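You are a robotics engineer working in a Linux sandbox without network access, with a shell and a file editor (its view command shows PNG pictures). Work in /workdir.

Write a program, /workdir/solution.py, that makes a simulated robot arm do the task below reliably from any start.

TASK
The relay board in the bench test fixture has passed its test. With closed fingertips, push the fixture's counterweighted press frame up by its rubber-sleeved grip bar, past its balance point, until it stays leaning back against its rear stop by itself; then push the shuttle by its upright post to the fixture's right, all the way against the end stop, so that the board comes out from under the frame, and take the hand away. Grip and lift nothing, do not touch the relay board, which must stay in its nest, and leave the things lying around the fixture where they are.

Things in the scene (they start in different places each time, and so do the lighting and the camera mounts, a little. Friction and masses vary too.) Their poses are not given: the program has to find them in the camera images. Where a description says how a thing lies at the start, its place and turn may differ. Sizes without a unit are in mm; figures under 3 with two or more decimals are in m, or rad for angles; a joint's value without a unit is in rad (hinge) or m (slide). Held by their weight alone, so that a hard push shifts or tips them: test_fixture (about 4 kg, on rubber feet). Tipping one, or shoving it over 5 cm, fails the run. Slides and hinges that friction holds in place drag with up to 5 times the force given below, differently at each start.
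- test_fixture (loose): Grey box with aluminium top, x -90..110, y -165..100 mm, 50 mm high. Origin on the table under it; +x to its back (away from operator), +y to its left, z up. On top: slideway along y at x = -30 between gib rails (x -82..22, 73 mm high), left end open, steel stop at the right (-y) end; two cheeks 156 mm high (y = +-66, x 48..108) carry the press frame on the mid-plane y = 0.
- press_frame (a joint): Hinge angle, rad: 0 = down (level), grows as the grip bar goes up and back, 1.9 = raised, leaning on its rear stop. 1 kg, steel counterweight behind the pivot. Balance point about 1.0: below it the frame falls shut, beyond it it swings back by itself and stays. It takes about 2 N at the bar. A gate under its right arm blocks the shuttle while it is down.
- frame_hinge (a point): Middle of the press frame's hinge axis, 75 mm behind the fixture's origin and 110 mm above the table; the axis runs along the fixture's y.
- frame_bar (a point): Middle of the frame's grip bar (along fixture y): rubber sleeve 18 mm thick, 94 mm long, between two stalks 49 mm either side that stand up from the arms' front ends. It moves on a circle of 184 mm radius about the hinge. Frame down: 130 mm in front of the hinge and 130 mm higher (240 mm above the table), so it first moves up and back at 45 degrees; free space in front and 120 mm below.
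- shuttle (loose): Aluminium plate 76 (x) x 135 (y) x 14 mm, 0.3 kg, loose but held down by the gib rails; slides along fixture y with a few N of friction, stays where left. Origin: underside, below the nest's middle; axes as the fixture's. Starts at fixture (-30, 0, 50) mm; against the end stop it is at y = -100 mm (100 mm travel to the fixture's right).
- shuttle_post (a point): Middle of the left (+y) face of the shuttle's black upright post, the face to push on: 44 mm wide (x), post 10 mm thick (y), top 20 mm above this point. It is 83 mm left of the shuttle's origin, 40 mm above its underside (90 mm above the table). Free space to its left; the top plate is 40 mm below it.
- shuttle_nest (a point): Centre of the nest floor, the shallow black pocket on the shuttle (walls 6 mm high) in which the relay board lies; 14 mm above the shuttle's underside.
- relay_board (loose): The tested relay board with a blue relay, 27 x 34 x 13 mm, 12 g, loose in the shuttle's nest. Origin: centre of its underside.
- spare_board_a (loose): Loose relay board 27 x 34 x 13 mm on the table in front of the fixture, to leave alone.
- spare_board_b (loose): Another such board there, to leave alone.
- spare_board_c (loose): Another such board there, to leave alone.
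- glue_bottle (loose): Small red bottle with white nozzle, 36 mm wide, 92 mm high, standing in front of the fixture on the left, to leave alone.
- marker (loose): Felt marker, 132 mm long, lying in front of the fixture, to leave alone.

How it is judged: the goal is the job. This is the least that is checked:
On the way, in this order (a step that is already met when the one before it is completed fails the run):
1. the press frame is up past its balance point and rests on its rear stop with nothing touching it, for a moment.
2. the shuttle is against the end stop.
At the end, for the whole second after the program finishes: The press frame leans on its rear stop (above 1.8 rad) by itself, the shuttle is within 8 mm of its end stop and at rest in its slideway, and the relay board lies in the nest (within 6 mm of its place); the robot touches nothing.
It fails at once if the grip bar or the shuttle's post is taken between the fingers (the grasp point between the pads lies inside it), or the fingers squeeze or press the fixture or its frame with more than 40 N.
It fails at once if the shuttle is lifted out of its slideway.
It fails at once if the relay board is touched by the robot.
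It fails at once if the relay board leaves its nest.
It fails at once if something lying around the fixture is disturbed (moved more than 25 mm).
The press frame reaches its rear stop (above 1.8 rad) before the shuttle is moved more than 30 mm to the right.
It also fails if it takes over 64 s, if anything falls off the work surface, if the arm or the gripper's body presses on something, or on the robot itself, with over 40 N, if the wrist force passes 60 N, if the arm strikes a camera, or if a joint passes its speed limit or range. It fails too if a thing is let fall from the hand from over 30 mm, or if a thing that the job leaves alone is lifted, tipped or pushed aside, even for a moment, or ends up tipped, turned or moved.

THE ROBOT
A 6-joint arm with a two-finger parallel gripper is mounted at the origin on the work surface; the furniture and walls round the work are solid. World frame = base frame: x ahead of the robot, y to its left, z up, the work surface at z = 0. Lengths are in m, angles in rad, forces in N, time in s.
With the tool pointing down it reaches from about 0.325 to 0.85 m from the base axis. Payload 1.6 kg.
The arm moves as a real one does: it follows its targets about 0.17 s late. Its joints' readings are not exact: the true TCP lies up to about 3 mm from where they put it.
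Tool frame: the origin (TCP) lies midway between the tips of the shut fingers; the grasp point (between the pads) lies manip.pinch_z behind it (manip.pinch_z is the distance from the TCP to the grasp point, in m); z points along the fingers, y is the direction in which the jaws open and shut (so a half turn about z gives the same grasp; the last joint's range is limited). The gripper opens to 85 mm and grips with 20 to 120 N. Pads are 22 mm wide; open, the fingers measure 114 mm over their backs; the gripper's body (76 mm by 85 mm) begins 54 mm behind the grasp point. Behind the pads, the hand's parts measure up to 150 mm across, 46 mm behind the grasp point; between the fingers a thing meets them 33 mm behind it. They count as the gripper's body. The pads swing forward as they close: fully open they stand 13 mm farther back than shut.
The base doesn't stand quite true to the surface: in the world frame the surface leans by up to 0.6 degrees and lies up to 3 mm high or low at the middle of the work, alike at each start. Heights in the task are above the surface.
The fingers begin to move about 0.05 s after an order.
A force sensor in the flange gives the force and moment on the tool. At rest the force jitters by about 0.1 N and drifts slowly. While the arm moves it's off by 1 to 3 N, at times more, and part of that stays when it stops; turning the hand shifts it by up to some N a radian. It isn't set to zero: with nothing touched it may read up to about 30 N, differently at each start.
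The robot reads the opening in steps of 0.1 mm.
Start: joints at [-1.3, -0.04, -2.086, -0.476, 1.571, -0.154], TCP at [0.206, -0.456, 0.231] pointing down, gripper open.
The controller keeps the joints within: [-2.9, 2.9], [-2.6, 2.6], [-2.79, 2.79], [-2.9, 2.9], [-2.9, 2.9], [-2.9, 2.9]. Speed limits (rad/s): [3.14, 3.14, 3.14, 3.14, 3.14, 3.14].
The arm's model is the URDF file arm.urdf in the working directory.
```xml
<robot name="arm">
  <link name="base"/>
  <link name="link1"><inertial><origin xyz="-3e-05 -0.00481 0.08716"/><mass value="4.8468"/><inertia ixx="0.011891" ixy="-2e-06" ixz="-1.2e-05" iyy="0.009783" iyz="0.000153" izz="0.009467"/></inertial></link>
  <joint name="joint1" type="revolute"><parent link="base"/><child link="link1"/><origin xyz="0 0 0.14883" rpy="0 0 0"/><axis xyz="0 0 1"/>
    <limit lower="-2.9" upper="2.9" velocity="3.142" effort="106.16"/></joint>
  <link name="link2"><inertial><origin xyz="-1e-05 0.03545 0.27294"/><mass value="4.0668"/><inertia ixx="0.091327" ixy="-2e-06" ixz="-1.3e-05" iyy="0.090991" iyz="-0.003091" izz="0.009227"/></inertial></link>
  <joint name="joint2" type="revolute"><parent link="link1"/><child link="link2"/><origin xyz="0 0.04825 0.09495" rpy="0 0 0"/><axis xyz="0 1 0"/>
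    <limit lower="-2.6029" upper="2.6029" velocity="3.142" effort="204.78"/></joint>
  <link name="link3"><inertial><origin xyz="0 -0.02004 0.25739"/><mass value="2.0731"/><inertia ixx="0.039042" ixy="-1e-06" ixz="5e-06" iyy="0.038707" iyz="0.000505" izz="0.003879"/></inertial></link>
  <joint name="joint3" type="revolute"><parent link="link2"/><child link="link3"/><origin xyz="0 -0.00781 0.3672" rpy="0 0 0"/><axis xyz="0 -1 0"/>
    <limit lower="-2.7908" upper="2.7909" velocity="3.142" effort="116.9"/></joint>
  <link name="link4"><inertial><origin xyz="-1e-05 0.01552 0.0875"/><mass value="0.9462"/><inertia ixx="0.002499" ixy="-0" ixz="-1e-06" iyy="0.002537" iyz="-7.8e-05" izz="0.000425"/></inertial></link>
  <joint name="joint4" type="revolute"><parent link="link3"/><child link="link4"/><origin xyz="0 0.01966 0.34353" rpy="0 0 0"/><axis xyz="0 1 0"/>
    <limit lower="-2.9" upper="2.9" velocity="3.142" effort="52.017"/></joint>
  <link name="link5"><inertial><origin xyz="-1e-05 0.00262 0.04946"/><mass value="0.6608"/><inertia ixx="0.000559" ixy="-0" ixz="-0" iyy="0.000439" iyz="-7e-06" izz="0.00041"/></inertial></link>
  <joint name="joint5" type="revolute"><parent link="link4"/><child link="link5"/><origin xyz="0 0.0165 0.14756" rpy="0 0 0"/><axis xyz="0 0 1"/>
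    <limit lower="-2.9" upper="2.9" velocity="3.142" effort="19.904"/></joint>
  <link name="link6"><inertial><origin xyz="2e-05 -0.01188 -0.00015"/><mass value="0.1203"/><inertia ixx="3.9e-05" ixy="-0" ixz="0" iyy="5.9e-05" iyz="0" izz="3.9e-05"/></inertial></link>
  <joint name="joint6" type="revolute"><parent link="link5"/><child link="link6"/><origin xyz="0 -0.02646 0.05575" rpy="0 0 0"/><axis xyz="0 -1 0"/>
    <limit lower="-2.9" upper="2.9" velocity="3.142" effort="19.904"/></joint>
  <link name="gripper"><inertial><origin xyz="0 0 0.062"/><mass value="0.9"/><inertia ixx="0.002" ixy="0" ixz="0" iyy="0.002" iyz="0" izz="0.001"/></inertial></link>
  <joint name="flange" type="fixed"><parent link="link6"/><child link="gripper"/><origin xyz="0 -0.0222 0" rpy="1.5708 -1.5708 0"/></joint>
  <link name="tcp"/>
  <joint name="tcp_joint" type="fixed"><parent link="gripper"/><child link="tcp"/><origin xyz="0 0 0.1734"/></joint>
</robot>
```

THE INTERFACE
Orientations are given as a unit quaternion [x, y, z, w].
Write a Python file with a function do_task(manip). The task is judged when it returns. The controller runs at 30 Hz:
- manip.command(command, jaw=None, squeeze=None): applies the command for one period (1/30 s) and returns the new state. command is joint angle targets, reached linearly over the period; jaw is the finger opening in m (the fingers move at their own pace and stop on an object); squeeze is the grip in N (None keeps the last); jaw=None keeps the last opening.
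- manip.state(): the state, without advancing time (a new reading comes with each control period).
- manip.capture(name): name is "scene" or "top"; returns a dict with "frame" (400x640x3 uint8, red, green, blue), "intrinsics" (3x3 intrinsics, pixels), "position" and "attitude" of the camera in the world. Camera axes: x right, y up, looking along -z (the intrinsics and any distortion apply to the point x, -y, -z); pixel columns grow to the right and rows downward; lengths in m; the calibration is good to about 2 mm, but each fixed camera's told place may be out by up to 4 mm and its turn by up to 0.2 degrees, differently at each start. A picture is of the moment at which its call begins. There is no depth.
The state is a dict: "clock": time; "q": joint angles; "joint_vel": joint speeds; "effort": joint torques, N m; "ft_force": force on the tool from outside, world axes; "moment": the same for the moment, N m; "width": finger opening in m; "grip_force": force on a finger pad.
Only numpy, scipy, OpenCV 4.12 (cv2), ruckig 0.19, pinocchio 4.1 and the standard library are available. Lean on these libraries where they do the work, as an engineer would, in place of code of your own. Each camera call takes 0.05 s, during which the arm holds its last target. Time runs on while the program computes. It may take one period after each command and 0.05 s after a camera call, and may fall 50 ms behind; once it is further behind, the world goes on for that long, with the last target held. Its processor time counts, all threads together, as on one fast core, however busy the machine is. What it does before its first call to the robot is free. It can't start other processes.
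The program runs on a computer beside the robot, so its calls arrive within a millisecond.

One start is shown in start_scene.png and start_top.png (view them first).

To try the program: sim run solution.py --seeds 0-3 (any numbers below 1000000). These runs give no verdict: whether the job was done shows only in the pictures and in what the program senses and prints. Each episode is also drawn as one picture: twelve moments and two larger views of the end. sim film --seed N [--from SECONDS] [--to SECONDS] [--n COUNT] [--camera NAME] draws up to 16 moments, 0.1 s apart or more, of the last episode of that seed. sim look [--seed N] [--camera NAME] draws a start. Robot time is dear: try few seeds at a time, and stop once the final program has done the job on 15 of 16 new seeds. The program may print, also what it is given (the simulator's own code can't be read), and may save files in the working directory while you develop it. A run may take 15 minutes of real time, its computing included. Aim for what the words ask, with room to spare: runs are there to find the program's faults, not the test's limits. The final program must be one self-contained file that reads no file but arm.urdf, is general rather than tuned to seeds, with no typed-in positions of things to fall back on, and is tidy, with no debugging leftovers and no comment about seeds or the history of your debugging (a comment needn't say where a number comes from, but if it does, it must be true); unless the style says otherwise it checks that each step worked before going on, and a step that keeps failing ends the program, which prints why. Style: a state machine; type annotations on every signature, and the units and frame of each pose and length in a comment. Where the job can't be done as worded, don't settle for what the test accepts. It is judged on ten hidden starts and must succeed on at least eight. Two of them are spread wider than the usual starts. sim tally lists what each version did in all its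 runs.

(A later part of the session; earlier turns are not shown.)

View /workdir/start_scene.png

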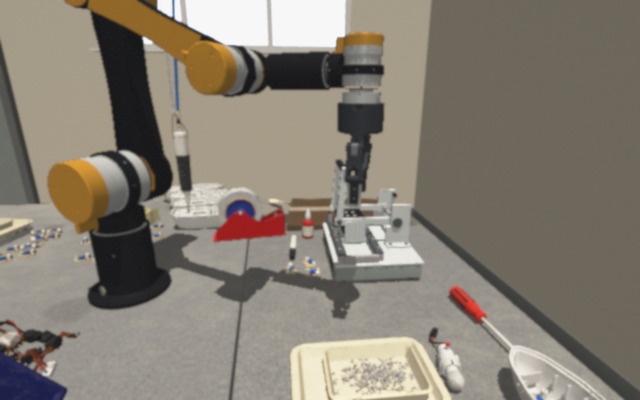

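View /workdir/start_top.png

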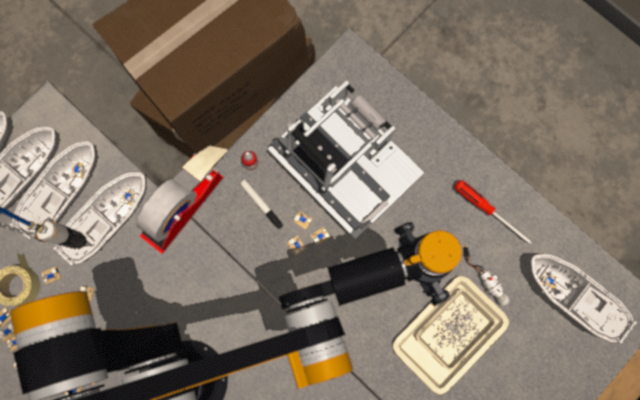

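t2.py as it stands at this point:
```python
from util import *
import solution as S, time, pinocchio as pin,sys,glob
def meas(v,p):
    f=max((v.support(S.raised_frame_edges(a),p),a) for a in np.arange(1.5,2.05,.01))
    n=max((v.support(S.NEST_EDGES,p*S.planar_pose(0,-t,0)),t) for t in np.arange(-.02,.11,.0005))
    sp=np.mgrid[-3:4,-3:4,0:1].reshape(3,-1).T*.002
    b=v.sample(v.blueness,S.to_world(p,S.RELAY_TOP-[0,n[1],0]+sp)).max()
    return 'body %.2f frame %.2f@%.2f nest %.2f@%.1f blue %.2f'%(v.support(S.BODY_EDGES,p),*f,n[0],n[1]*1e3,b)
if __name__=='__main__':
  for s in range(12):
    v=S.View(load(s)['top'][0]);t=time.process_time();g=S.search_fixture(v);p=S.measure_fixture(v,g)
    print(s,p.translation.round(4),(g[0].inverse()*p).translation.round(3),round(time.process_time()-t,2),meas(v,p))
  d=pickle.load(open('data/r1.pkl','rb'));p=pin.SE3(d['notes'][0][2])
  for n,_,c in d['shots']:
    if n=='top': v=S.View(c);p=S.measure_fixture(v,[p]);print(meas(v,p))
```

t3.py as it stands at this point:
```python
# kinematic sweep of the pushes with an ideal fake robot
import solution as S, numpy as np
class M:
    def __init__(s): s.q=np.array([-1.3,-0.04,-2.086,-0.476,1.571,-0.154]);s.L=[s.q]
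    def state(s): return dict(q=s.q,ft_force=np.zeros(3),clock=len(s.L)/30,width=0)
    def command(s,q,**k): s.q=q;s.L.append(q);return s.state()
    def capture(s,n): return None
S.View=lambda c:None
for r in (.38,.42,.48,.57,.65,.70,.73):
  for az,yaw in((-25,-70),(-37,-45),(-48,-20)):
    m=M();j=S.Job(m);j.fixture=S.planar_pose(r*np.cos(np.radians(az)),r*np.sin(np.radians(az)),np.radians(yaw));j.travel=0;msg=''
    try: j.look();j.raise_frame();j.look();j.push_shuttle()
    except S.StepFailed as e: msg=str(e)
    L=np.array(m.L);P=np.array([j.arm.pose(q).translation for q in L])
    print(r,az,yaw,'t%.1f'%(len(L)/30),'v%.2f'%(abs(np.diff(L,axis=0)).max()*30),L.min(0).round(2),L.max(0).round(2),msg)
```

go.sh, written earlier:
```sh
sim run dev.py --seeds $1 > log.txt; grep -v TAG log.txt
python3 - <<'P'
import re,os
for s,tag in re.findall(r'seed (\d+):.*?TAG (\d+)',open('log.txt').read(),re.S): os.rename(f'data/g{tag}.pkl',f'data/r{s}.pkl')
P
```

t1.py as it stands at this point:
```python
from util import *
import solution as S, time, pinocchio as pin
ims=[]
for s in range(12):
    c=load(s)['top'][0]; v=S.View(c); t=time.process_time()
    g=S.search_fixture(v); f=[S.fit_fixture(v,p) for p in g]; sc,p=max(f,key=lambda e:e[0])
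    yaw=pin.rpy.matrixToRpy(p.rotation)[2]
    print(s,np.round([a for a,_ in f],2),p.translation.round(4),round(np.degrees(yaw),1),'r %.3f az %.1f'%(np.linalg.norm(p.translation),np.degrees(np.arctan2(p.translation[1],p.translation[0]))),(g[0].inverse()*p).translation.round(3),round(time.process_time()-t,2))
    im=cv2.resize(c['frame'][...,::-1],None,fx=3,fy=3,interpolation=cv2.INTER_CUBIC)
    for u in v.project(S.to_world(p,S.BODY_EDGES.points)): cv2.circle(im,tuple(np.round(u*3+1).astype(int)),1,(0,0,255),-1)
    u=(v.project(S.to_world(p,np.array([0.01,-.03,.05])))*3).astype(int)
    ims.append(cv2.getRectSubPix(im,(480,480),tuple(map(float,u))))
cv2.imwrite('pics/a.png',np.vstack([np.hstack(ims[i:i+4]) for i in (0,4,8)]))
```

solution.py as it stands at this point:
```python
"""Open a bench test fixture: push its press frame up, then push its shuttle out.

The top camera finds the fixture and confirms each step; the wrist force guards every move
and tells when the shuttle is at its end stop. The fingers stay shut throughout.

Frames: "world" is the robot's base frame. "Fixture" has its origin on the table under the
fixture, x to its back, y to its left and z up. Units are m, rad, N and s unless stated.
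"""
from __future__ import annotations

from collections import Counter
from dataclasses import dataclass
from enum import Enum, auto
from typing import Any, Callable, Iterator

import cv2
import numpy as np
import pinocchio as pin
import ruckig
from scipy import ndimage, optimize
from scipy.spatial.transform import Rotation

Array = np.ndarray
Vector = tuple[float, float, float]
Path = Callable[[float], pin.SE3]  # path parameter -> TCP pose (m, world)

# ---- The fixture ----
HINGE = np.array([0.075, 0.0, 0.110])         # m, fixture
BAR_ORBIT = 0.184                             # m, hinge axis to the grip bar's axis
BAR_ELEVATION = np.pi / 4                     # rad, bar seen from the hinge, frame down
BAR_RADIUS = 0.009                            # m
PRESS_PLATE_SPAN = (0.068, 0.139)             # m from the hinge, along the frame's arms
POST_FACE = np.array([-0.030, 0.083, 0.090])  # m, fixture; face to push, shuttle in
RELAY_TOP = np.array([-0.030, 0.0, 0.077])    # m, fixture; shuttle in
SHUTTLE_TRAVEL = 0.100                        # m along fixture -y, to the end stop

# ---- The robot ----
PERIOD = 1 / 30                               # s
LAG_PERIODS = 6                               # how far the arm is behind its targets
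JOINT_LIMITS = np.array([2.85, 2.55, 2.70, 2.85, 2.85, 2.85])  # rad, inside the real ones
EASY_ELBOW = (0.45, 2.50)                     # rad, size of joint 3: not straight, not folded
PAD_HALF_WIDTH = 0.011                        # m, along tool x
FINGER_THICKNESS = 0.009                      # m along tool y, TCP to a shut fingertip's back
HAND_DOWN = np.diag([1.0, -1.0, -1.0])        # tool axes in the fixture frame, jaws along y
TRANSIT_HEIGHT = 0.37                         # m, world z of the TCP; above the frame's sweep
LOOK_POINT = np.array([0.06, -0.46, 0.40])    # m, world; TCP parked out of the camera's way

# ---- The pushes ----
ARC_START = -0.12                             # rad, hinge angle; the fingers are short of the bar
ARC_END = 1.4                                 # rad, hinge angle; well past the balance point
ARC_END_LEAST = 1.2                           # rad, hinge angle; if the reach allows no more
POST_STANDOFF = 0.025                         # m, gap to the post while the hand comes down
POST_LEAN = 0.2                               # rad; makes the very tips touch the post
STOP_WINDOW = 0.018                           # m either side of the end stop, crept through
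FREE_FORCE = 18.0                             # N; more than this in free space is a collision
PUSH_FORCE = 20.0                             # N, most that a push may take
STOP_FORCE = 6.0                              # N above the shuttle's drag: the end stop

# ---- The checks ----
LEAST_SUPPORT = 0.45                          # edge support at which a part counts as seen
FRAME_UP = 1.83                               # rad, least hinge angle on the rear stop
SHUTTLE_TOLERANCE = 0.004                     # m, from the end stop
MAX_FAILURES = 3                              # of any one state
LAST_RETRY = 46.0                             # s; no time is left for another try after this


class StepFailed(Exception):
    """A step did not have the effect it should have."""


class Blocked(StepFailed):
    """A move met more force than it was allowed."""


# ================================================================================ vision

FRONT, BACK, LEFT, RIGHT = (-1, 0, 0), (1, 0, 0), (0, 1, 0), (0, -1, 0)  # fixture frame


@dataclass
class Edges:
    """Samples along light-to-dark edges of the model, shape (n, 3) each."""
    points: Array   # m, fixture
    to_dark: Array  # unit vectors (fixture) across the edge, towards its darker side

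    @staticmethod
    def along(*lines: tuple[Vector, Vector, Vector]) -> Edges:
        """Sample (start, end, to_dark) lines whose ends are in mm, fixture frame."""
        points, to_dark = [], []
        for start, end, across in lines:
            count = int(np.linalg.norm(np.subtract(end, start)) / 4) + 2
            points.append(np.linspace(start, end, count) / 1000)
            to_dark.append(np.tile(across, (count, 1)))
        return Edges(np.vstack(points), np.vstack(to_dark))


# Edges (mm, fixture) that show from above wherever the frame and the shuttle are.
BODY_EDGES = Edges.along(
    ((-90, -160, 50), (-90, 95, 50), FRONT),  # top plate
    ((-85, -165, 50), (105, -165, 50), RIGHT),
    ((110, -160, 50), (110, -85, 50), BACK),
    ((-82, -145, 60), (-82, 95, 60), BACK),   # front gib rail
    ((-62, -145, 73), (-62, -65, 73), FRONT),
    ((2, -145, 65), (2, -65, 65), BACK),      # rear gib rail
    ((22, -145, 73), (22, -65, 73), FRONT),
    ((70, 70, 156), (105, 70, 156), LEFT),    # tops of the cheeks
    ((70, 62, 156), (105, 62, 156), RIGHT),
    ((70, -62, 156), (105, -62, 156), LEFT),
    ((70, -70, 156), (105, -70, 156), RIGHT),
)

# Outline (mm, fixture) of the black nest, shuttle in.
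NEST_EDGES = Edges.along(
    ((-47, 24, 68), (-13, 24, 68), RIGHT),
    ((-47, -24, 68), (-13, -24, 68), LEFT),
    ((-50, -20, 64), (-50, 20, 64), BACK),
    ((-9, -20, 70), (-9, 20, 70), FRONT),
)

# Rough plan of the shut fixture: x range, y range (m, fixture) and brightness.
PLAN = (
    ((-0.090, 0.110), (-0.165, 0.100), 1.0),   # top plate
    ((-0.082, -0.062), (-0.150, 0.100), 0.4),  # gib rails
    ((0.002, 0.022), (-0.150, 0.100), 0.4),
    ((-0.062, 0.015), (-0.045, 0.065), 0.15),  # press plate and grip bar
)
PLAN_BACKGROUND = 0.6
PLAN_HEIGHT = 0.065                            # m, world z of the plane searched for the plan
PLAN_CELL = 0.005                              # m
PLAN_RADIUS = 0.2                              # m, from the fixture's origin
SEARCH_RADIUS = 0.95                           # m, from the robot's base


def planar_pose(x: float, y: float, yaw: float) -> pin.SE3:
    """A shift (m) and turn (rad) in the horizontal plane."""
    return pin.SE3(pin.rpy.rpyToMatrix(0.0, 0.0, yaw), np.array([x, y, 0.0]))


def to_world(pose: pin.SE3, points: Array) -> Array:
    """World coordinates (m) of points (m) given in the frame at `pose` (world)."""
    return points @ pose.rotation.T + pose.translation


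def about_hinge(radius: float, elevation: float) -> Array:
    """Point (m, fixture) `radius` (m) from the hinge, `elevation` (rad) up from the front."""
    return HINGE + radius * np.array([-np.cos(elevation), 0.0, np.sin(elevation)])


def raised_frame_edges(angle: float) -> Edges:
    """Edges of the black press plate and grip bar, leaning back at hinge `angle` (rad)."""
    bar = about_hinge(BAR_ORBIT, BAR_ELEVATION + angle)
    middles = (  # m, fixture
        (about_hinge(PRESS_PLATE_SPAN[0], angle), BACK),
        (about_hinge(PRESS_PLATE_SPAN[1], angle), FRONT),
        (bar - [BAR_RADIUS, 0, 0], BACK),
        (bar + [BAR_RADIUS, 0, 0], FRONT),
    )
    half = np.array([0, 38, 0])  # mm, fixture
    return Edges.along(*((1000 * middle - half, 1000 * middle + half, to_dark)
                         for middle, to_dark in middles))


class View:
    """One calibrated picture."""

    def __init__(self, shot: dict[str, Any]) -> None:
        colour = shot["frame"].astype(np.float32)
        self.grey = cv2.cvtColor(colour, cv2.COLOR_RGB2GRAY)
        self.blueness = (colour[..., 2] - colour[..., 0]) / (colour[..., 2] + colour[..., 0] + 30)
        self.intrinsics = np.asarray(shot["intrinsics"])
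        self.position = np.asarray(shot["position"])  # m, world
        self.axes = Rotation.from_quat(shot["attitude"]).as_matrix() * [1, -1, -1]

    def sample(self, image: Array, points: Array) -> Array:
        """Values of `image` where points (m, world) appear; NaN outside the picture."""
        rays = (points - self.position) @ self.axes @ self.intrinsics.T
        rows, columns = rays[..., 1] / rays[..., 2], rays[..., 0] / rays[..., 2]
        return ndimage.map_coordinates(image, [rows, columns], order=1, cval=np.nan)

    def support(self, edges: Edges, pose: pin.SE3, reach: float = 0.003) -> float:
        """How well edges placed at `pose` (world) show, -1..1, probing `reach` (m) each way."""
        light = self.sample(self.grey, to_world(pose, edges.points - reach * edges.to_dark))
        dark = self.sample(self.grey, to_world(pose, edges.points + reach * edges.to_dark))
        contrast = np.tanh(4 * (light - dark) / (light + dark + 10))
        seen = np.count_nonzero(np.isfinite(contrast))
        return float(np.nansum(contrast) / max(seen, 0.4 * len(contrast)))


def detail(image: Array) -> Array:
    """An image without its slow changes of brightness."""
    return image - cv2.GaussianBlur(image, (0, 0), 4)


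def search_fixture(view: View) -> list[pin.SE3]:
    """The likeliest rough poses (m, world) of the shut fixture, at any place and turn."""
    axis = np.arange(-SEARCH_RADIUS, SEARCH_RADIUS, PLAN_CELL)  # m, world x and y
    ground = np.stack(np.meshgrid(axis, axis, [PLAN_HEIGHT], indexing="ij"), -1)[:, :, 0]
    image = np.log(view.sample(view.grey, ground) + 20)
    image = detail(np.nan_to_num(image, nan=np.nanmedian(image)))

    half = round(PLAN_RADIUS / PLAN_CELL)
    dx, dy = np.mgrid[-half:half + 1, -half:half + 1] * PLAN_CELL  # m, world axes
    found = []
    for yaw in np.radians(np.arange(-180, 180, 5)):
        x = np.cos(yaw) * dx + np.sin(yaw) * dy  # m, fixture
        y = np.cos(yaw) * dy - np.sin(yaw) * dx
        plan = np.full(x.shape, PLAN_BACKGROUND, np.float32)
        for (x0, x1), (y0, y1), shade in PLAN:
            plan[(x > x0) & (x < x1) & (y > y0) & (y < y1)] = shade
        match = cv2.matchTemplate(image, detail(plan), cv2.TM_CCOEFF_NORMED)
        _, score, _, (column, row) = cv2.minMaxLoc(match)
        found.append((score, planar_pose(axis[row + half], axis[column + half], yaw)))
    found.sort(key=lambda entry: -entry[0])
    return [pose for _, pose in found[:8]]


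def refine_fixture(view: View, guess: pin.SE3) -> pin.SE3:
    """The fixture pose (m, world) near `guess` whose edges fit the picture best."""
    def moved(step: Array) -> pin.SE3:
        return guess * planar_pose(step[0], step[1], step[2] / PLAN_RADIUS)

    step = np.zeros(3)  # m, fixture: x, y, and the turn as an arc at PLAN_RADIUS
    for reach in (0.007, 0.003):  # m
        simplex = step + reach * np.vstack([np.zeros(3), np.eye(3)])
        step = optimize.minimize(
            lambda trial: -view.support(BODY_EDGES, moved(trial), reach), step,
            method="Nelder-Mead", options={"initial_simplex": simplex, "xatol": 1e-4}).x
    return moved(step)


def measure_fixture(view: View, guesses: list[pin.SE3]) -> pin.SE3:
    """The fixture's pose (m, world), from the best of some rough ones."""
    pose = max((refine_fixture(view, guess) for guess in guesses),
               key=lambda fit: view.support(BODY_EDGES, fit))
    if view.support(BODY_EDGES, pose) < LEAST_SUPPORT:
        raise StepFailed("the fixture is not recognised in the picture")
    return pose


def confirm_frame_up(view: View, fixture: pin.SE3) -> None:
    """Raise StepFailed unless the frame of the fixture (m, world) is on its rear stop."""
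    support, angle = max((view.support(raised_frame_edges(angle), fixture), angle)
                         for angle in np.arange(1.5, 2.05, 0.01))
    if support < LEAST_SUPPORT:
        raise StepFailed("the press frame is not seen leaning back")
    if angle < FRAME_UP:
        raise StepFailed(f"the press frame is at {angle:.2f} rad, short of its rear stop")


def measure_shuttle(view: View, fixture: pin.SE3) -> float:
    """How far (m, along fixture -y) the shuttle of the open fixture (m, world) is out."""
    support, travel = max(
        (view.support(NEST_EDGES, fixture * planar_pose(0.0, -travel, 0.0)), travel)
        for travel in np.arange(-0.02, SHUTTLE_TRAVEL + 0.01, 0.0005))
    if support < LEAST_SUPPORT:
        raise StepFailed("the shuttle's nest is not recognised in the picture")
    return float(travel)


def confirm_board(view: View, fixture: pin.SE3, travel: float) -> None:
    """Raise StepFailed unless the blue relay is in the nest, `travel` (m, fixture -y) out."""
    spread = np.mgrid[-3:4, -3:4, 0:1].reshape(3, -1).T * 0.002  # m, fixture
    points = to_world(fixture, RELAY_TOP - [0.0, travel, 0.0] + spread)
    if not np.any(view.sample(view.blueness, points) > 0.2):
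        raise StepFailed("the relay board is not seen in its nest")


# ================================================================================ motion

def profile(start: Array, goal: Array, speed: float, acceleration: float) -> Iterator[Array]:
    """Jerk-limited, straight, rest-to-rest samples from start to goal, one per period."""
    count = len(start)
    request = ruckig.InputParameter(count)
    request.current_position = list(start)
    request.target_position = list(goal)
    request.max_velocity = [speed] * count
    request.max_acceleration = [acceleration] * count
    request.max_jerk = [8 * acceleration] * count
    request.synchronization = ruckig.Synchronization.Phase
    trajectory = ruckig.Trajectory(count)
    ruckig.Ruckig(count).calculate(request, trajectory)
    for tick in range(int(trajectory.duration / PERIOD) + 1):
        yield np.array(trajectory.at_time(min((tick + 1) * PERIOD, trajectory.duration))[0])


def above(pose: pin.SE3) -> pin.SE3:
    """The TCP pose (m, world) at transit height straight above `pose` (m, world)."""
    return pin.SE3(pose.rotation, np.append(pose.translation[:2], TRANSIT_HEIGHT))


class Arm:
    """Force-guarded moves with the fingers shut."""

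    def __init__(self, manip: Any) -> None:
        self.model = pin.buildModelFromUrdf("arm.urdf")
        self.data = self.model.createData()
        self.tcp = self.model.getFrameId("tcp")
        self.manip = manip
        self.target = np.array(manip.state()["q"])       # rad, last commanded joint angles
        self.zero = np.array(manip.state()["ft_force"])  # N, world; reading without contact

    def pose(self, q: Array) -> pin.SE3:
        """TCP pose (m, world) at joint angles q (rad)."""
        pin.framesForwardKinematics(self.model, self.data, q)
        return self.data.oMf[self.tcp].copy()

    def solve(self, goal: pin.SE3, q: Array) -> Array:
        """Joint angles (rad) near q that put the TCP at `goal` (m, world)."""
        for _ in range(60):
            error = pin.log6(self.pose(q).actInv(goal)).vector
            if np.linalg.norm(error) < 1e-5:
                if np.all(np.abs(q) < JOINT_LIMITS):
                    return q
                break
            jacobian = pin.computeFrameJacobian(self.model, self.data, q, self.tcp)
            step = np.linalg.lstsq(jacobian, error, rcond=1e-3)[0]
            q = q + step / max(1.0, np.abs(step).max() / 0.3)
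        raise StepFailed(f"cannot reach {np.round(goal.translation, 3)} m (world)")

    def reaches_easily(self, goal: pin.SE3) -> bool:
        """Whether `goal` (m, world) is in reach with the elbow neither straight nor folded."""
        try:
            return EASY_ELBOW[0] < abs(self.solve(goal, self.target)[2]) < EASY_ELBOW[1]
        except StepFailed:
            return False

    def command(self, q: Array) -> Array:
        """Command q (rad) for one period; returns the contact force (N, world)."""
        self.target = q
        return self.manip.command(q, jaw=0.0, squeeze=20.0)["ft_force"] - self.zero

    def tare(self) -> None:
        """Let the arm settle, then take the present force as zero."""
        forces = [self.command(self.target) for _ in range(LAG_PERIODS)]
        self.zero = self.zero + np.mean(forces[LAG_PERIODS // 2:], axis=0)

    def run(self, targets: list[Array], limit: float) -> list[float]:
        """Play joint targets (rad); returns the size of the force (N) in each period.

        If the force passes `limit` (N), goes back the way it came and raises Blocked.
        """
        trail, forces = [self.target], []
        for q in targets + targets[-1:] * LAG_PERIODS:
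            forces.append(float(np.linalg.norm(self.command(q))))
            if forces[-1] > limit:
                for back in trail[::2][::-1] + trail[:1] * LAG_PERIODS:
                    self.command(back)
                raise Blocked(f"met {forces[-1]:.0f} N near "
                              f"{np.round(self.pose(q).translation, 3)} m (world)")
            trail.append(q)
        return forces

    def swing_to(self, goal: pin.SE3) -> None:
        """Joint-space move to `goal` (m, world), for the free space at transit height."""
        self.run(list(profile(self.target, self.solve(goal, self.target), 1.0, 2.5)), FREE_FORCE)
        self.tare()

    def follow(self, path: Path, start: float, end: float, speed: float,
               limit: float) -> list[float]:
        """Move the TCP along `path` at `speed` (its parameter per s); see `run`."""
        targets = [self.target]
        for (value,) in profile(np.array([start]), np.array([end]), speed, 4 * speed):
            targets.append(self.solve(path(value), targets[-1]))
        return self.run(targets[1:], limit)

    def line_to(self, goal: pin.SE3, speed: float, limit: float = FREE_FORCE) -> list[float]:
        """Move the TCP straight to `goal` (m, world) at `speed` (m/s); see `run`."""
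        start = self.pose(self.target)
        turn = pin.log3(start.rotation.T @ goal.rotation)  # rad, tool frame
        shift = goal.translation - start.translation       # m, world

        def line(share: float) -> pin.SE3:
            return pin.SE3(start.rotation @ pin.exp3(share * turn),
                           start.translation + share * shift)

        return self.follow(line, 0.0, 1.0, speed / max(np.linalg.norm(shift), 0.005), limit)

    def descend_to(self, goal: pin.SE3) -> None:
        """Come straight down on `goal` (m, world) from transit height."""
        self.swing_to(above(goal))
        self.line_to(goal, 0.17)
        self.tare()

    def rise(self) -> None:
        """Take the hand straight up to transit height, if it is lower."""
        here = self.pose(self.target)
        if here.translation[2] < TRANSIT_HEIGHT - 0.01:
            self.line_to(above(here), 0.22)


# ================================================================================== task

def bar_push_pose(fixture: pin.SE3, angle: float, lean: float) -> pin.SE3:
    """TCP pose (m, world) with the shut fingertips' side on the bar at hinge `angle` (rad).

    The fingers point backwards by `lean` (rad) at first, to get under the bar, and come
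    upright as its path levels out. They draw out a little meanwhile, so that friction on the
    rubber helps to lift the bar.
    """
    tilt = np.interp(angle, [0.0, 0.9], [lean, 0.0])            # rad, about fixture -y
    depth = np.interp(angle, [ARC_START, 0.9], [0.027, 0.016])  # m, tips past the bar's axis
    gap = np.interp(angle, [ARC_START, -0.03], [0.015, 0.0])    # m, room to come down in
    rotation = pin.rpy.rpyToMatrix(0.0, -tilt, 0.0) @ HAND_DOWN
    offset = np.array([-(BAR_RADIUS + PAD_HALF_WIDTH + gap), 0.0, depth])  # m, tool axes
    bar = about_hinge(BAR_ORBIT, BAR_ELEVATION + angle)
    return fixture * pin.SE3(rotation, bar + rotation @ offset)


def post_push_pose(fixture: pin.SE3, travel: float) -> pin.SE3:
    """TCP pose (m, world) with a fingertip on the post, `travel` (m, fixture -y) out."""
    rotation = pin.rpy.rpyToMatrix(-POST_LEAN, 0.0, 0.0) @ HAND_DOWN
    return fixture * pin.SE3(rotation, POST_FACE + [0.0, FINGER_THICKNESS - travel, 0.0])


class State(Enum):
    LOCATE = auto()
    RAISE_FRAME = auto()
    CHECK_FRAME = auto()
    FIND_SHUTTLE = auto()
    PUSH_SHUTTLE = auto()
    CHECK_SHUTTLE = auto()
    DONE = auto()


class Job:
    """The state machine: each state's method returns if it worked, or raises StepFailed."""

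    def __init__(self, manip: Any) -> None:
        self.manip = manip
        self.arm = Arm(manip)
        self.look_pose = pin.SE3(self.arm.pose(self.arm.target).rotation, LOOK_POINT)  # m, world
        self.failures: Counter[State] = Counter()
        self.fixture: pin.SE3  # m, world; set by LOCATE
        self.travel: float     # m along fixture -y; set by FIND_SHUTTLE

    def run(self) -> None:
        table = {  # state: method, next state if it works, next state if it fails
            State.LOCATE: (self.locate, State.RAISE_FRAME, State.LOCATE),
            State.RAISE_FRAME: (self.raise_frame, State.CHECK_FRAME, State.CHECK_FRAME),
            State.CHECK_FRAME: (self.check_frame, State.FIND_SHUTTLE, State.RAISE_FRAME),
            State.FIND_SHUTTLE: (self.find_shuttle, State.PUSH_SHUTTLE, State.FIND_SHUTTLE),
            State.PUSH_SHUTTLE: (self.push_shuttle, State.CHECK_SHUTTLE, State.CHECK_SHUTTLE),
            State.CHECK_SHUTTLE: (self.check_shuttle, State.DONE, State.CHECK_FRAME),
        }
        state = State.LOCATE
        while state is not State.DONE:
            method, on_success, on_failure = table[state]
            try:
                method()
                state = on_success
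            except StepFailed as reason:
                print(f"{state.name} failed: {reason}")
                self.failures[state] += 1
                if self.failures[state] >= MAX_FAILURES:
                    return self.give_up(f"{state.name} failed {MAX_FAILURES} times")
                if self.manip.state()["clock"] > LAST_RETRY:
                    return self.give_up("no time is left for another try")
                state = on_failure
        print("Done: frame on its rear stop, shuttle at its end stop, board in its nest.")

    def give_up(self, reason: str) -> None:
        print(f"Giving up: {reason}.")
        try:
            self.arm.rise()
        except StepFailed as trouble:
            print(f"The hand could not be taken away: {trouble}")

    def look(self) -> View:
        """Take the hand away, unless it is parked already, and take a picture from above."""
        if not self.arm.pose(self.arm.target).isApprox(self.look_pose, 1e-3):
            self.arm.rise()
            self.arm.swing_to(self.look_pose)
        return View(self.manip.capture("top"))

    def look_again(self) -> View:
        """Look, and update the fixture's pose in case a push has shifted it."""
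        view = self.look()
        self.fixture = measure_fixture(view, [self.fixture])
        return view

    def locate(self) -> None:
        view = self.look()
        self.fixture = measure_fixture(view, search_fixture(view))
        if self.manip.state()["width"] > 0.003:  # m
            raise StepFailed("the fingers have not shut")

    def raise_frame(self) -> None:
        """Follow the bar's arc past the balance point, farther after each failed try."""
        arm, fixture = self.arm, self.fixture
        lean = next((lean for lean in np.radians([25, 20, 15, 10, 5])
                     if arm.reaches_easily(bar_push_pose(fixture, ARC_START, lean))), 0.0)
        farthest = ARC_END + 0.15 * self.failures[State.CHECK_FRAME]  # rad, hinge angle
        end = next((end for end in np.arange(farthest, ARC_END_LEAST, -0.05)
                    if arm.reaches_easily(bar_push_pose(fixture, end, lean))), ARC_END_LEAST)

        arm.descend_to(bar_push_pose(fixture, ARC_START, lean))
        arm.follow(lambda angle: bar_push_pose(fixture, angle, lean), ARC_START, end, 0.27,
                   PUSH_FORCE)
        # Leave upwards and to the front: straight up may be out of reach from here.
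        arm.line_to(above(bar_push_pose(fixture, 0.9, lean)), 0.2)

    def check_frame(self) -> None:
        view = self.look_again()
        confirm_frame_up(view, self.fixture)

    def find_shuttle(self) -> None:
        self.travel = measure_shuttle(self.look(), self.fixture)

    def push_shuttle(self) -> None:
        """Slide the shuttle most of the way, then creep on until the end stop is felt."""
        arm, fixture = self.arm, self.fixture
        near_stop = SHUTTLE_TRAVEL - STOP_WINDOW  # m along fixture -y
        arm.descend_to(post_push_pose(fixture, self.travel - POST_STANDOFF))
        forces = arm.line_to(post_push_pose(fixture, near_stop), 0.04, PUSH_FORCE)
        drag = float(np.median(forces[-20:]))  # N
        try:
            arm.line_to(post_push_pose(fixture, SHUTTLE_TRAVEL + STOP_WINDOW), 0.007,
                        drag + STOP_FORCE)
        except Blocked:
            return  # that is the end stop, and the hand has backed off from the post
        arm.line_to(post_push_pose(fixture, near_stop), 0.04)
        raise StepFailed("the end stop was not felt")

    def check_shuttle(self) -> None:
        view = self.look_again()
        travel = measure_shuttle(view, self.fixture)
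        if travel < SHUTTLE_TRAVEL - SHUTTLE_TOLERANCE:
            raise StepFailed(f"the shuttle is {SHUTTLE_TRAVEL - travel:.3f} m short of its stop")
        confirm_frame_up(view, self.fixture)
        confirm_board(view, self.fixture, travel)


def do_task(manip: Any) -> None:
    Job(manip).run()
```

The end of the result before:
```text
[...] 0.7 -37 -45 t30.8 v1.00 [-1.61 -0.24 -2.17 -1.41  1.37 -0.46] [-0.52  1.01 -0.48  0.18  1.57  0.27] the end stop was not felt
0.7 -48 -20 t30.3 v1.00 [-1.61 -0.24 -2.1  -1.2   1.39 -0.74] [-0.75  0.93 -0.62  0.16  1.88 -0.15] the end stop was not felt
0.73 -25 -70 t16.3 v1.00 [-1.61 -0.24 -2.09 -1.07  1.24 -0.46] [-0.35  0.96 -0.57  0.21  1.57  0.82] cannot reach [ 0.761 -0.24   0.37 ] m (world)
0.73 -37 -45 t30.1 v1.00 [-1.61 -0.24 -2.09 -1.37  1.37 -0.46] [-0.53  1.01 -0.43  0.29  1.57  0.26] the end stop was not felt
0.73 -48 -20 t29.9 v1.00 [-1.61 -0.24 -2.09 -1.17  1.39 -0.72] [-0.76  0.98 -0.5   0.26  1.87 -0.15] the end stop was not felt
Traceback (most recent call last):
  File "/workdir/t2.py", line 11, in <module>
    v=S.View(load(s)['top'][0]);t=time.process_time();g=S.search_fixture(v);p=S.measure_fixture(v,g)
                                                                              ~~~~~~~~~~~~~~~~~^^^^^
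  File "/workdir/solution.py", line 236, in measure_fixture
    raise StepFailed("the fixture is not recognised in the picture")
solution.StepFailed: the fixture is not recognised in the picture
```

```bash
cd /workdir; python3 - <<'E'
s=open('solution.py').read()
def rep(a,b):
    global s
    assert s.count(a)==1,a
    s=s.replace(a,b)
rep('''    image = detail(np.nan_to_num(image, nan=np.nanmedian(image)))

    half = round(PLAN_RADIUS / PLAN_CELL)
''','''    half = round(PLAN_RADIUS / PLAN_CELL)
    in_view = np.isfinite(image[half:-half, half:-half]).astype(np.uint8)
    image = detail(np.nan_to_num(image, nan=np.nanmedian(image)))

''')
rep("cv2.minMaxLoc(match)","cv2.minMaxLoc(match, in_view)")
rep('''def post_push_pose(fixture: pin.SE3, travel: float) -> pin.SE3:
    """TCP pose (m, world) with a fingertip on the post, `travel` (m, fixture -y) out."""
    rotation = pin.rpy.rpyToMatrix(-POST_LEAN, 0.0, 0.0) @ HAND_DOWN
''','''def post_push_pose(fixture: pin.SE3, travel: float, lean: float) -> pin.SE3:
    """TCP pose (m, world) with a fingertip on the post, `travel` (m, fixture -y) out.

    The wrist leans towards the fixture's back by `lean` (rad), which unfolds the elbow.
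    """
    rotation = pin.rpy.rpyToMatrix(-POST_TILT, lean, 0.0) @ HAND_DOWN
''')
rep("POST_LEAN = 0.2                               # rad; makes the very tips touch the post",
    "POST_TILT = 0.2                               # rad about fixture -x; the very tips push\nPOST_LEANS = np.radians([0, 4, 8])            # rad; more would near the raised frame")
rep("POST_STANDOFF =","BAR_LEANS = np.radians([25, 20, 15, 10, 5, 0])  # rad, best first\nPOST_STANDOFF =")
rep('''        lean = next((lean for lean in np.radians([25, 20, 15, 10, 5])
                     if arm.reaches_easily(bar_push_pose(fixture, ARC_START, lean))), 0.0)
''','''        lean = arm.first_easy(BAR_LEANS, lambda lean: bar_push_pose(fixture, ARC_START, lean))
''')
rep('''        end = next((end for end in np.arange(farthest, ARC_END_LEAST, -0.05)
                    if arm.reaches_easily(bar_push_pose(fixture, end, lean))), ARC_END_LEAST)
''','''        end = arm.first_easy(np.linspace(farthest, ARC_END_LEAST, 6),
                             lambda angle: bar_push_pose(fixture, angle, lean))
''')
rep("bar_push_pose(fixture, 0.9, lean)","bar_push_pose(fixture, 0.8, lean)")
rep('''    def reaches_easily(self, goal: pin.SE3) -> bool:
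        """Whether `goal` (m, world) is in reach with the elbow neither straight nor folded."""
        try:
            return EASY_ELBOW[0] < abs(self.solve(goal, self.target)[2]) < EASY_ELBOW[1]
        except StepFailed:
            return False
''','''    def first_easy(self, choices: Array, pose_for: Path) -> float:
        """The first choice whose TCP pose (m, world) is easy on the elbow, or else the last."""
        for choice in choices:
            with suppress(StepFailed):
                elbow = abs(self.solve(pose_for(choice), self.target)[2])  # rad
                if EASY_ELBOW[0] < elbow < EASY_ELBOW[1]:
                    return float(choice)
        return float(choices[-1])
''')
rep("from dataclasses","from contextlib import suppress\nfrom dataclasses")
rep('''        near_stop = SHUTTLE_TRAVEL - STOP_WINDOW  # m along fixture -y
        arm.descend_to(post_push_pose(fixture, self.travel - POST_STANDOFF))
        forces = arm.line_to(post_push_pose(fixture, near_stop), 0.04, PUSH_FORCE)
''','''        start = self.travel - POST_STANDOFF  # m along fixture -y
        lean = arm.first_easy(POST_LEANS, lambda lean: post_push_pose(fixture, start, lean))
        near_stop = post_push_pose(fixture, SHUTTLE_TRAVEL - STOP_WINDOW, lean)  # m, world
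        past_stop = post_push_pose(fixture, SHUTTLE_TRAVEL + STOP_WINDOW, lean)  # m, world

        arm.descend_to(post_push_pose(fixture, start, lean))
        forces = arm.line_to(near_stop, 0.04, PUSH_FORCE)
''')
rep('''            arm.line_to(post_push_pose(fixture, SHUTTLE_TRAVEL + STOP_WINDOW), 0.007,
                        drag + STOP_FORCE)
''','''            arm.line_to(past_stop, 0.007, drag + STOP_FORCE)
''')
rep("arm.line_to(post_push_pose(fixture, near_stop), 0.04)","arm.line_to(near_stop, 0.04)")
open('solution.py','w').write(s)
E
python3 t2.py; python3 t3.py
```

```text
0 [ 0.4625 -0.345   0.    ] [0.002 0.002 0.   ] 0.5 body 0.75 frame 0.09@1.93 nest 0.18@59.0 blue -0.02
1 [ 0.4836 -0.3718  0.    ] [-0.    -0.002  0.   ] 0.48 body 0.72 frame 0.13@1.92 nest 0.47@13.5 blue 0.01
2 [ 0.5284 -0.3752  0.    ] [-0.001 -0.001  0.   ] 0.44 body 0.76 frame 0.10@1.89 nest 0.30@72.0 blue -0.01
3 [ 0.4162 -0.315   0.    ] [0.001 0.001 0.   ] 0.48 body 0.76 frame 0.14@1.50 nest 0.39@6.5 blue 0.02
4 [ 0.489 -0.387  0.   ] [ 0.001 -0.002  0.   ] 0.4 body 0.79 frame 0.08@1.88 nest 0.35@4.0 blue 0.01
5 [ 0.4462 -0.2986  0.    ] [-0.004 -0.002  0.   ] 0.49 body 0.78 frame 0.27@1.50 nest 0.22@72.5 blue 0.02
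6 [ 0.3928 -0.2759  0.    ] [-0.001 -0.002  0.   ] 0.47 body 0.71 frame 0.14@1.51 nest 0.21@73.0 blue 0.01
7 [ 0.42   -0.3399  0.    ] [-0.  0.  0.] 0.41 body 0.83 frame 0.12@1.50 nest 0.17@74.5 blue 0.01
8 [ 0.4479 -0.3312  0.    ] [-0.001 -0.002  0.   ] 0.49 body 0.75 frame 0.13@1.91 nest 0.31@6.5 blue -0.01
9 [ 0.4492 -0.342   0.    ] [ 0.001 -0.002  0.   ] 0.35 body 0.77 frame 0.11@1.93 nest 0.31@6.5 blue 0.01
10 [ 0.5094 -0.3513  0.    ] [ 0.001 -0.001  0.   ] 0.45 body 0.77 frame 0.11@1.92 nest 0.18@-9.5 blue -0.00
11 [ 0.4254 -0.36    0.    ] [0. 0. 0.] 0.48 body 0.72 frame 0.10@1.96 nest 0.16@75.0 blue -0.01
body 0.73 frame 0.13@1.91 nest 0.48@13.0 blue 0.02
body 0.73 frame 0.92@1.90 nest 0.85@-1.5 blue 0.54
body 0.76 frame 0.93@1.89 nest 0.89@100.0 blue 0.56
0.38 -25 -70 t31.3 v1.00 [-1.61 -0.72 -2.62 -0.81  1.41 -0.46] [-0.31  0.18 -1.69  0.2   1.57  0.92] the end stop was not felt
0.38 -37 -45 t30.4 v1.00 [-1.61 -0.87 -2.65 -0.93  1.37 -0.46] [-0.43  0.05 -1.75  0.28  1.57  0.36] the end stop was not felt
0.38 -48 -20 t17.0 v1.00 [-1.61 -0.81 -2.6  -0.48  1.34 -0.92] [-0.63  0.02 -1.75  0.25  1.57 -0.15] cannot reach [ 0.266 -0.162  0.108] m (world)
0.42 -25 -70 t31.3 v1.00 [-1.61 -0.58 -2.51 -0.81  1.42 -0.46] [-0.32  0.27 -1.6   0.18  1.57  0.91] the end stop was not felt
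0.42 -37 -45 t30.4 v1.00 [-1.61 -0.71 -2.59 -1.08  1.37 -0.46] [-0.44  0.16 -1.75  0.19  1.57  0.35] the end stop was not felt
0.42 -48 -20 t29.8 v1.00 [-1.61 -0.66 -2.64 -1.1   1.33 -0.87] [-0.65  0.13 -1.75  0.18  1.57 -0.15] the end stop was not felt
0.48 -25 -70 t31.4 v1.00 [-1.61 -0.45 -2.48 -0.8   1.42 -0.46] [-0.34  0.39 -1.43  0.19  1.57  0.9 ] the end stop was not felt
0.48 -37 -45 t30.4 v1.00 [-1.61 -0.51 -2.45 -1.03  1.37 -0.46] [-0.47  0.31 -1.64  0.08  1.57  0.33] the end stop was not felt
0.48 -48 -20 t29.8 v1.00 [-1.61 -0.5  -2.49 -1.04  1.33 -0.84] [-0.68  0.28 -1.68  0.09  1.64 -0.15] the end stop was not felt
0.57 -25 -70 t31.6 v1.00 [-1.61 -0.24 -2.36 -1.22  1.23 -0.46] [-0.32  0.58 -1.12  0.25  1.57  0.88] the end stop was not felt
0.57 -37 -45 t30.6 v1.00 [-1.61 -0.34 -2.46 -1.12  1.37 -0.46] [-0.49  0.55 -1.29  0.06  1.57  0.3 ] the end stop was not felt
0.57 -48 -20 t30.0 v1.00 [-1.61 -0.33 -2.48 -1.25  1.39 -0.83] [-0.73  0.51 -1.35  0.06  1.9  -0.15] the end stop was not felt
0.65 -25 -70 t31.5 v1.00 [-1.61 -0.24 -2.13 -1.16  1.24 -0.46] [-0.33  0.76 -0.72  0.38  1.57  0.87] the end stop was not felt
0.65 -37 -45 t30.6 v1.00 [-1.61 -0.24 -2.32 -1.48  1.37 -0.46] [-0.51  0.79 -0.88  0.07  1.57  0.28] the end stop was not felt
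0.65 -48 -20 t30.0 v1.00 [-1.61 -0.24 -2.25 -1.24  1.39 -0.77] [-0.74  0.74 -0.97  0.06  1.88 -0.15] the end stop was not felt
0.7 -25 -70 t31.8 v1.13 [-1.61 -0.24 -2.09 -1.11  1.24 -0.46] [-0.34  0.91 -0.21  0.6   1.57  0.87] the end stop was not felt
0.7 -37 -45 t30.6 v1.00 [-1.61 -0.24 -2.17 -1.41  1.37 -0.46] [-0.52  1.01 -0.48  0.13  1.57  0.27] the end stop was not felt
0.7 -48 -20 t30.2 v1.00 [-1.61 -0.24 -2.1  -1.2   1.39 -0.74] [-0.75  0.93 -0.62  0.06  1.88 -0.15] the end stop was not felt
0.73 -25 -70 t16.3 v1.00 [-1.61 -0.24 -2.09 -1.07  1.24 -0.46] [-0.35  0.96 -0.57  0.09  1.57  0.82] cannot reach [ 0.761 -0.24   0.37 ] m (world)
0.73 -37 -45 t29.9 v1.00 [-1.61 -0.24 -2.09 -1.37  1.37 -0.46] [-0.53  1.01 -0.43  0.17  1.57  0.26] the end stop was not felt
0.73 -48 -20 t29.8 v1.00 [-1.61 -0.24 -2.09 -1.17  1.39 -0.72] [-0.76  1.01 -0.46  0.11  1.87 -0.15] the end stop was not felt
```

```bash
cd /workdir; cat > an.py <<'E'
from t2 import *
m=pin.buildModelFromUrdf('arm.urdf');dd=m.createData()
rows=[]
for s in sys.argv[1:]:
    d=pickle.load(open(f'data/r{s}.pkl','rb'))
    T=[c for n,_,c in d['shots'] if n=='top']
    v=S.View(T[0]);p0=S.measure_fixture(v,S.search_fixture(v))
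    print('seed',s,'r %.3f yaw %.0f'%(np.linalg.norm(p0.translation),np.degrees(pin.rpy.matrixToRpy(p0.rotation)[2])))
    for c in (T[0],T[1],T[-1]):
        v=S.View(c);p=S.measure_fixture(v,[p0]);print('   ',meas(v,p),'shift',((p0.inverse()*p).translation[:2]*1e3).round(1))
    P=[]
    for q,r in d['log']:
        pin.framesForwardKinematics(m,dd,r['q']);P.append(p0.actInv(dd.oMf[m.getFrameId('tcp')]).translation)
    P=np.array(P);G=np.array([r['grip_force'] for _,r in d['log']]);low=P[:,2]<.1
    print('    stop travel %.1f'%(92-1e3*P[low,1].min()),'pad force bar %.1f post %.1f'%(G[~low].max(),G[low].max()),'elbow',np.round(np.min([q[2] for q,_ in d['log']]),2))
    cr=lambda c:cv2.resize(rect(c,(*p0.translation[:2],pin.rpy.matrixToRpy(p0.rotation)[2]),.05,(-.24,.36),(-.2,.16),.0015)[...,::-1],None,fx=1,fy=1)
    a=np.hstack([cr(T[0]),cr(T[-1])]);cv2.putText(a,s,(5,20),0,.7,(0,255,255),2);rows.append(a)
while len(rows)%4: rows.append(rows[0]*0)
cv2.imwrite('pics/a.png',np.vstack([np.hstack(rows[i:i+4]) for i in range(0,len(rows),4)]))
E
cat solution.py wrap.part > dev.py; for s in 6 2 11; do bash go.sh $s; done; python3 an.py 6 2 11
```

View /workdir/pics/a.png

```text
seed 6: ran (33.02 s, 0.33 s of it while the program computed)
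  peaks (forces smoothed over 0.04 s; joint_speed as a share of its limit): {'wrist_N': 8.11, 'joint_speed': 0.33}
  printed:
    Done: frame on its rear stop, shuttle at its end stop, board in its nest.
seed 6 drawn, picture: /workdir/pics/film_16_6.png
1 run
seed 2: ran (34.18 s, 0.32 s of it while the program computed)
  peaks (forces smoothed over 0.04 s; joint_speed as a share of its limit): {'wrist_N': 8.77, 'joint_speed': 0.33}
  printed:
    Done: frame on its rear stop, shuttle at its end stop, board in its nest.
seed 2 drawn, picture: /workdir/pics/film_17_2.png
1 run
seed 11: ran (31.98 s, 0.32 s of it while the program computed)
  peaks (forces smoothed over 0.04 s; joint_speed as a share of its limit): {'wrist_N': 8.97, 'joint_speed': 0.33}
  printed:
    Done: frame on its rear stop, shuttle at its end stop, board in its nest.
seed 11 drawn, picture: /workdir/pics/film_18_11.png
1 run
seed 6 r 0.480 yaw -45
    body 0.72 frame 0.14@1.51 nest 0.21@72.5 blue 0.02 shift [-0.   0.1]
    body 0.73 frame 0.83@1.90 nest 0.86@-2.0 blue 0.49 shift [-0.2  0.1]
    body 0.72 frame 0.83@1.90 nest 0.86@99.5 blue 0.48 shift [-0.2  0.1]
    stop travel 97.0 pad force bar 2.1 post 4.0 elbow -2.45
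seed 2 r 0.648 yaw -50
    body 0.78 frame 0.11@1.89 nest 0.31@72.5 blue -0.01 shift [0. 0.]
    body 0.75 frame 0.89@1.89 nest 0.95@-1.5 blue 0.55 shift [-0.1  0.5]
    body 0.75 frame 0.89@1.89 nest 0.95@100.5 blue 0.49 shift [-0.1  0.6]
    stop travel 100.4 pad force bar 1.3 post 4.4 elbow -2.31
seed 11 r 0.557 yaw -52
    body 0.73 frame 0.10@1.96 nest 0.16@74.0 blue -0.01 shift [0. 0.]
    body 0.73 frame 0.92@1.88 nest 0.95@-0.5 blue 0.66 shift [-0.1  0.2]
    body 0.72 frame 0.93@1.88 nest 0.95@101.0 blue 0.70 shift [-0.   0.3]
    stop travel 92.8 pad force bar 1.7 post 4.4 elbow -2.49
```

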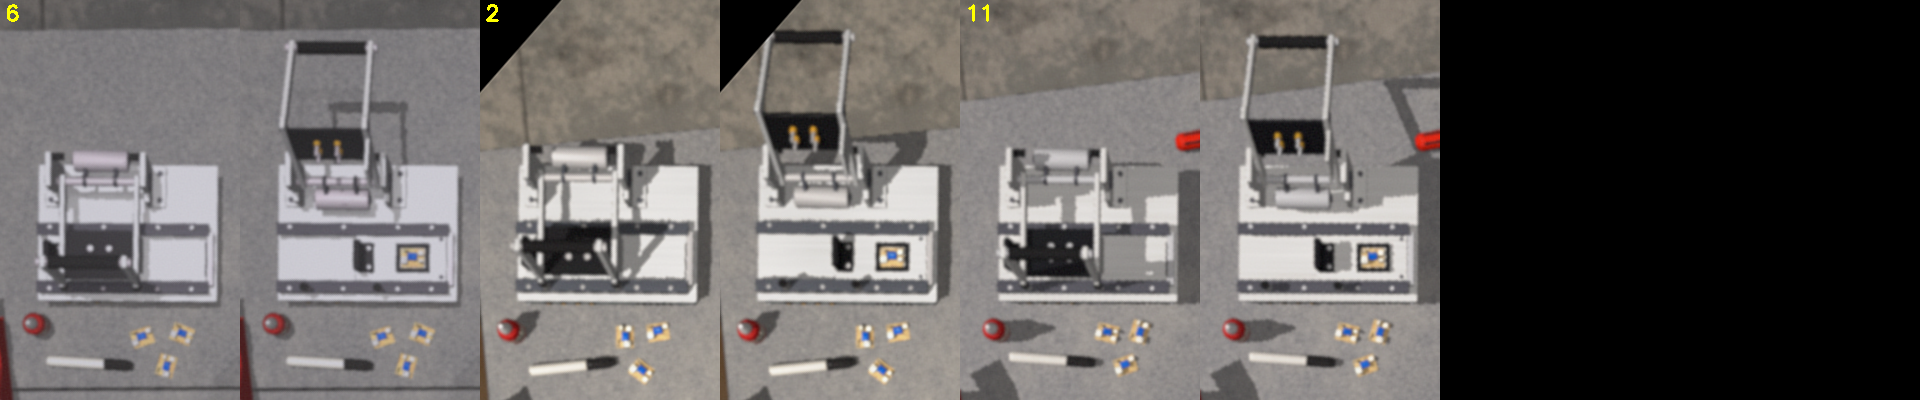

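```bash
cd /workdir; python3 - <<'E'
s=open('solution.py').read()
def rep(a,b):
    global s
    assert s.count(a)==1,a
    s=s.replace(a,b)
rep("FINGER_THICKNESS = 0.009","FINGER_THICKNESS = 0.011")
rep('''        try:
            arm.line_to(past_stop, 0.007, drag + STOP_FORCE)
''','''        firmness = 1 + 0.5 * self.failures[State.CHECK_SHUTTLE]  # more, if it stuck before
        try:
            arm.line_to(past_stop, 0.007, drag + firmness * STOP_FORCE)
''')
rep('''BAR_LEANS = np.radians([25, 20, 15, 10, 5, 0])  # rad, best first''','''BAR_LEANS = np.radians(range(25, -1, -5))     # rad, best first''')
rep("# rad; more would near the raised frame","# rad, best first; small, to clear the raised frame")
open('solution.py','w').write(s)
E
cat > inj.part <<'E'

BAR_LEANS=np.array([0.]); POST_LEANS=np.radians([8])
_cmd=Arm.command; _n=[0]
def _command(self,q):
    f=_cmd(self,q)
    if _n[0]==0 and 10.0<self.manip.state()['clock']: _n[0]=1; return f+[30,0,0]
    return f
Arm.command=_command
E
cat solution.py inj.part wrap.part > dev.py; bash go.sh 3; python3 an.py 3
```

```text
seed 3: ran (45.98 s, 0.3 s of it while the program computed)
  peaks (forces smoothed over 0.04 s; joint_speed as a share of its limit): {'wrist_N': 13.48, 'joint_speed': 0.33}
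  printed:
    RAISE_FRAME failed: met 29 N near [ 0.463 -0.357  0.277] m (world)
    CHECK_FRAME failed: the press frame is not seen leaning back
    Done: frame on its rear stop, shuttle at its end stop, board in its nest.
seed 3 drawn, picture: /workdir/pics/film_19_3.png
1 run
seed 3 r 0.522 yaw -42
    body 0.77 frame 0.14@1.50 nest 0.40@6.5 blue 0.02 shift [-0.  0.]
    body 0.77 frame 0.14@1.50 nest 0.40@6.5 blue 0.02 shift [-0.  0.]
    body 0.76 frame 0.92@1.89 nest 0.90@100.0 blue 0.62 shift [0.1 0. ]
    stop travel 95.1 pad force bar 5.3 post 3.6 elbow -2.36
```

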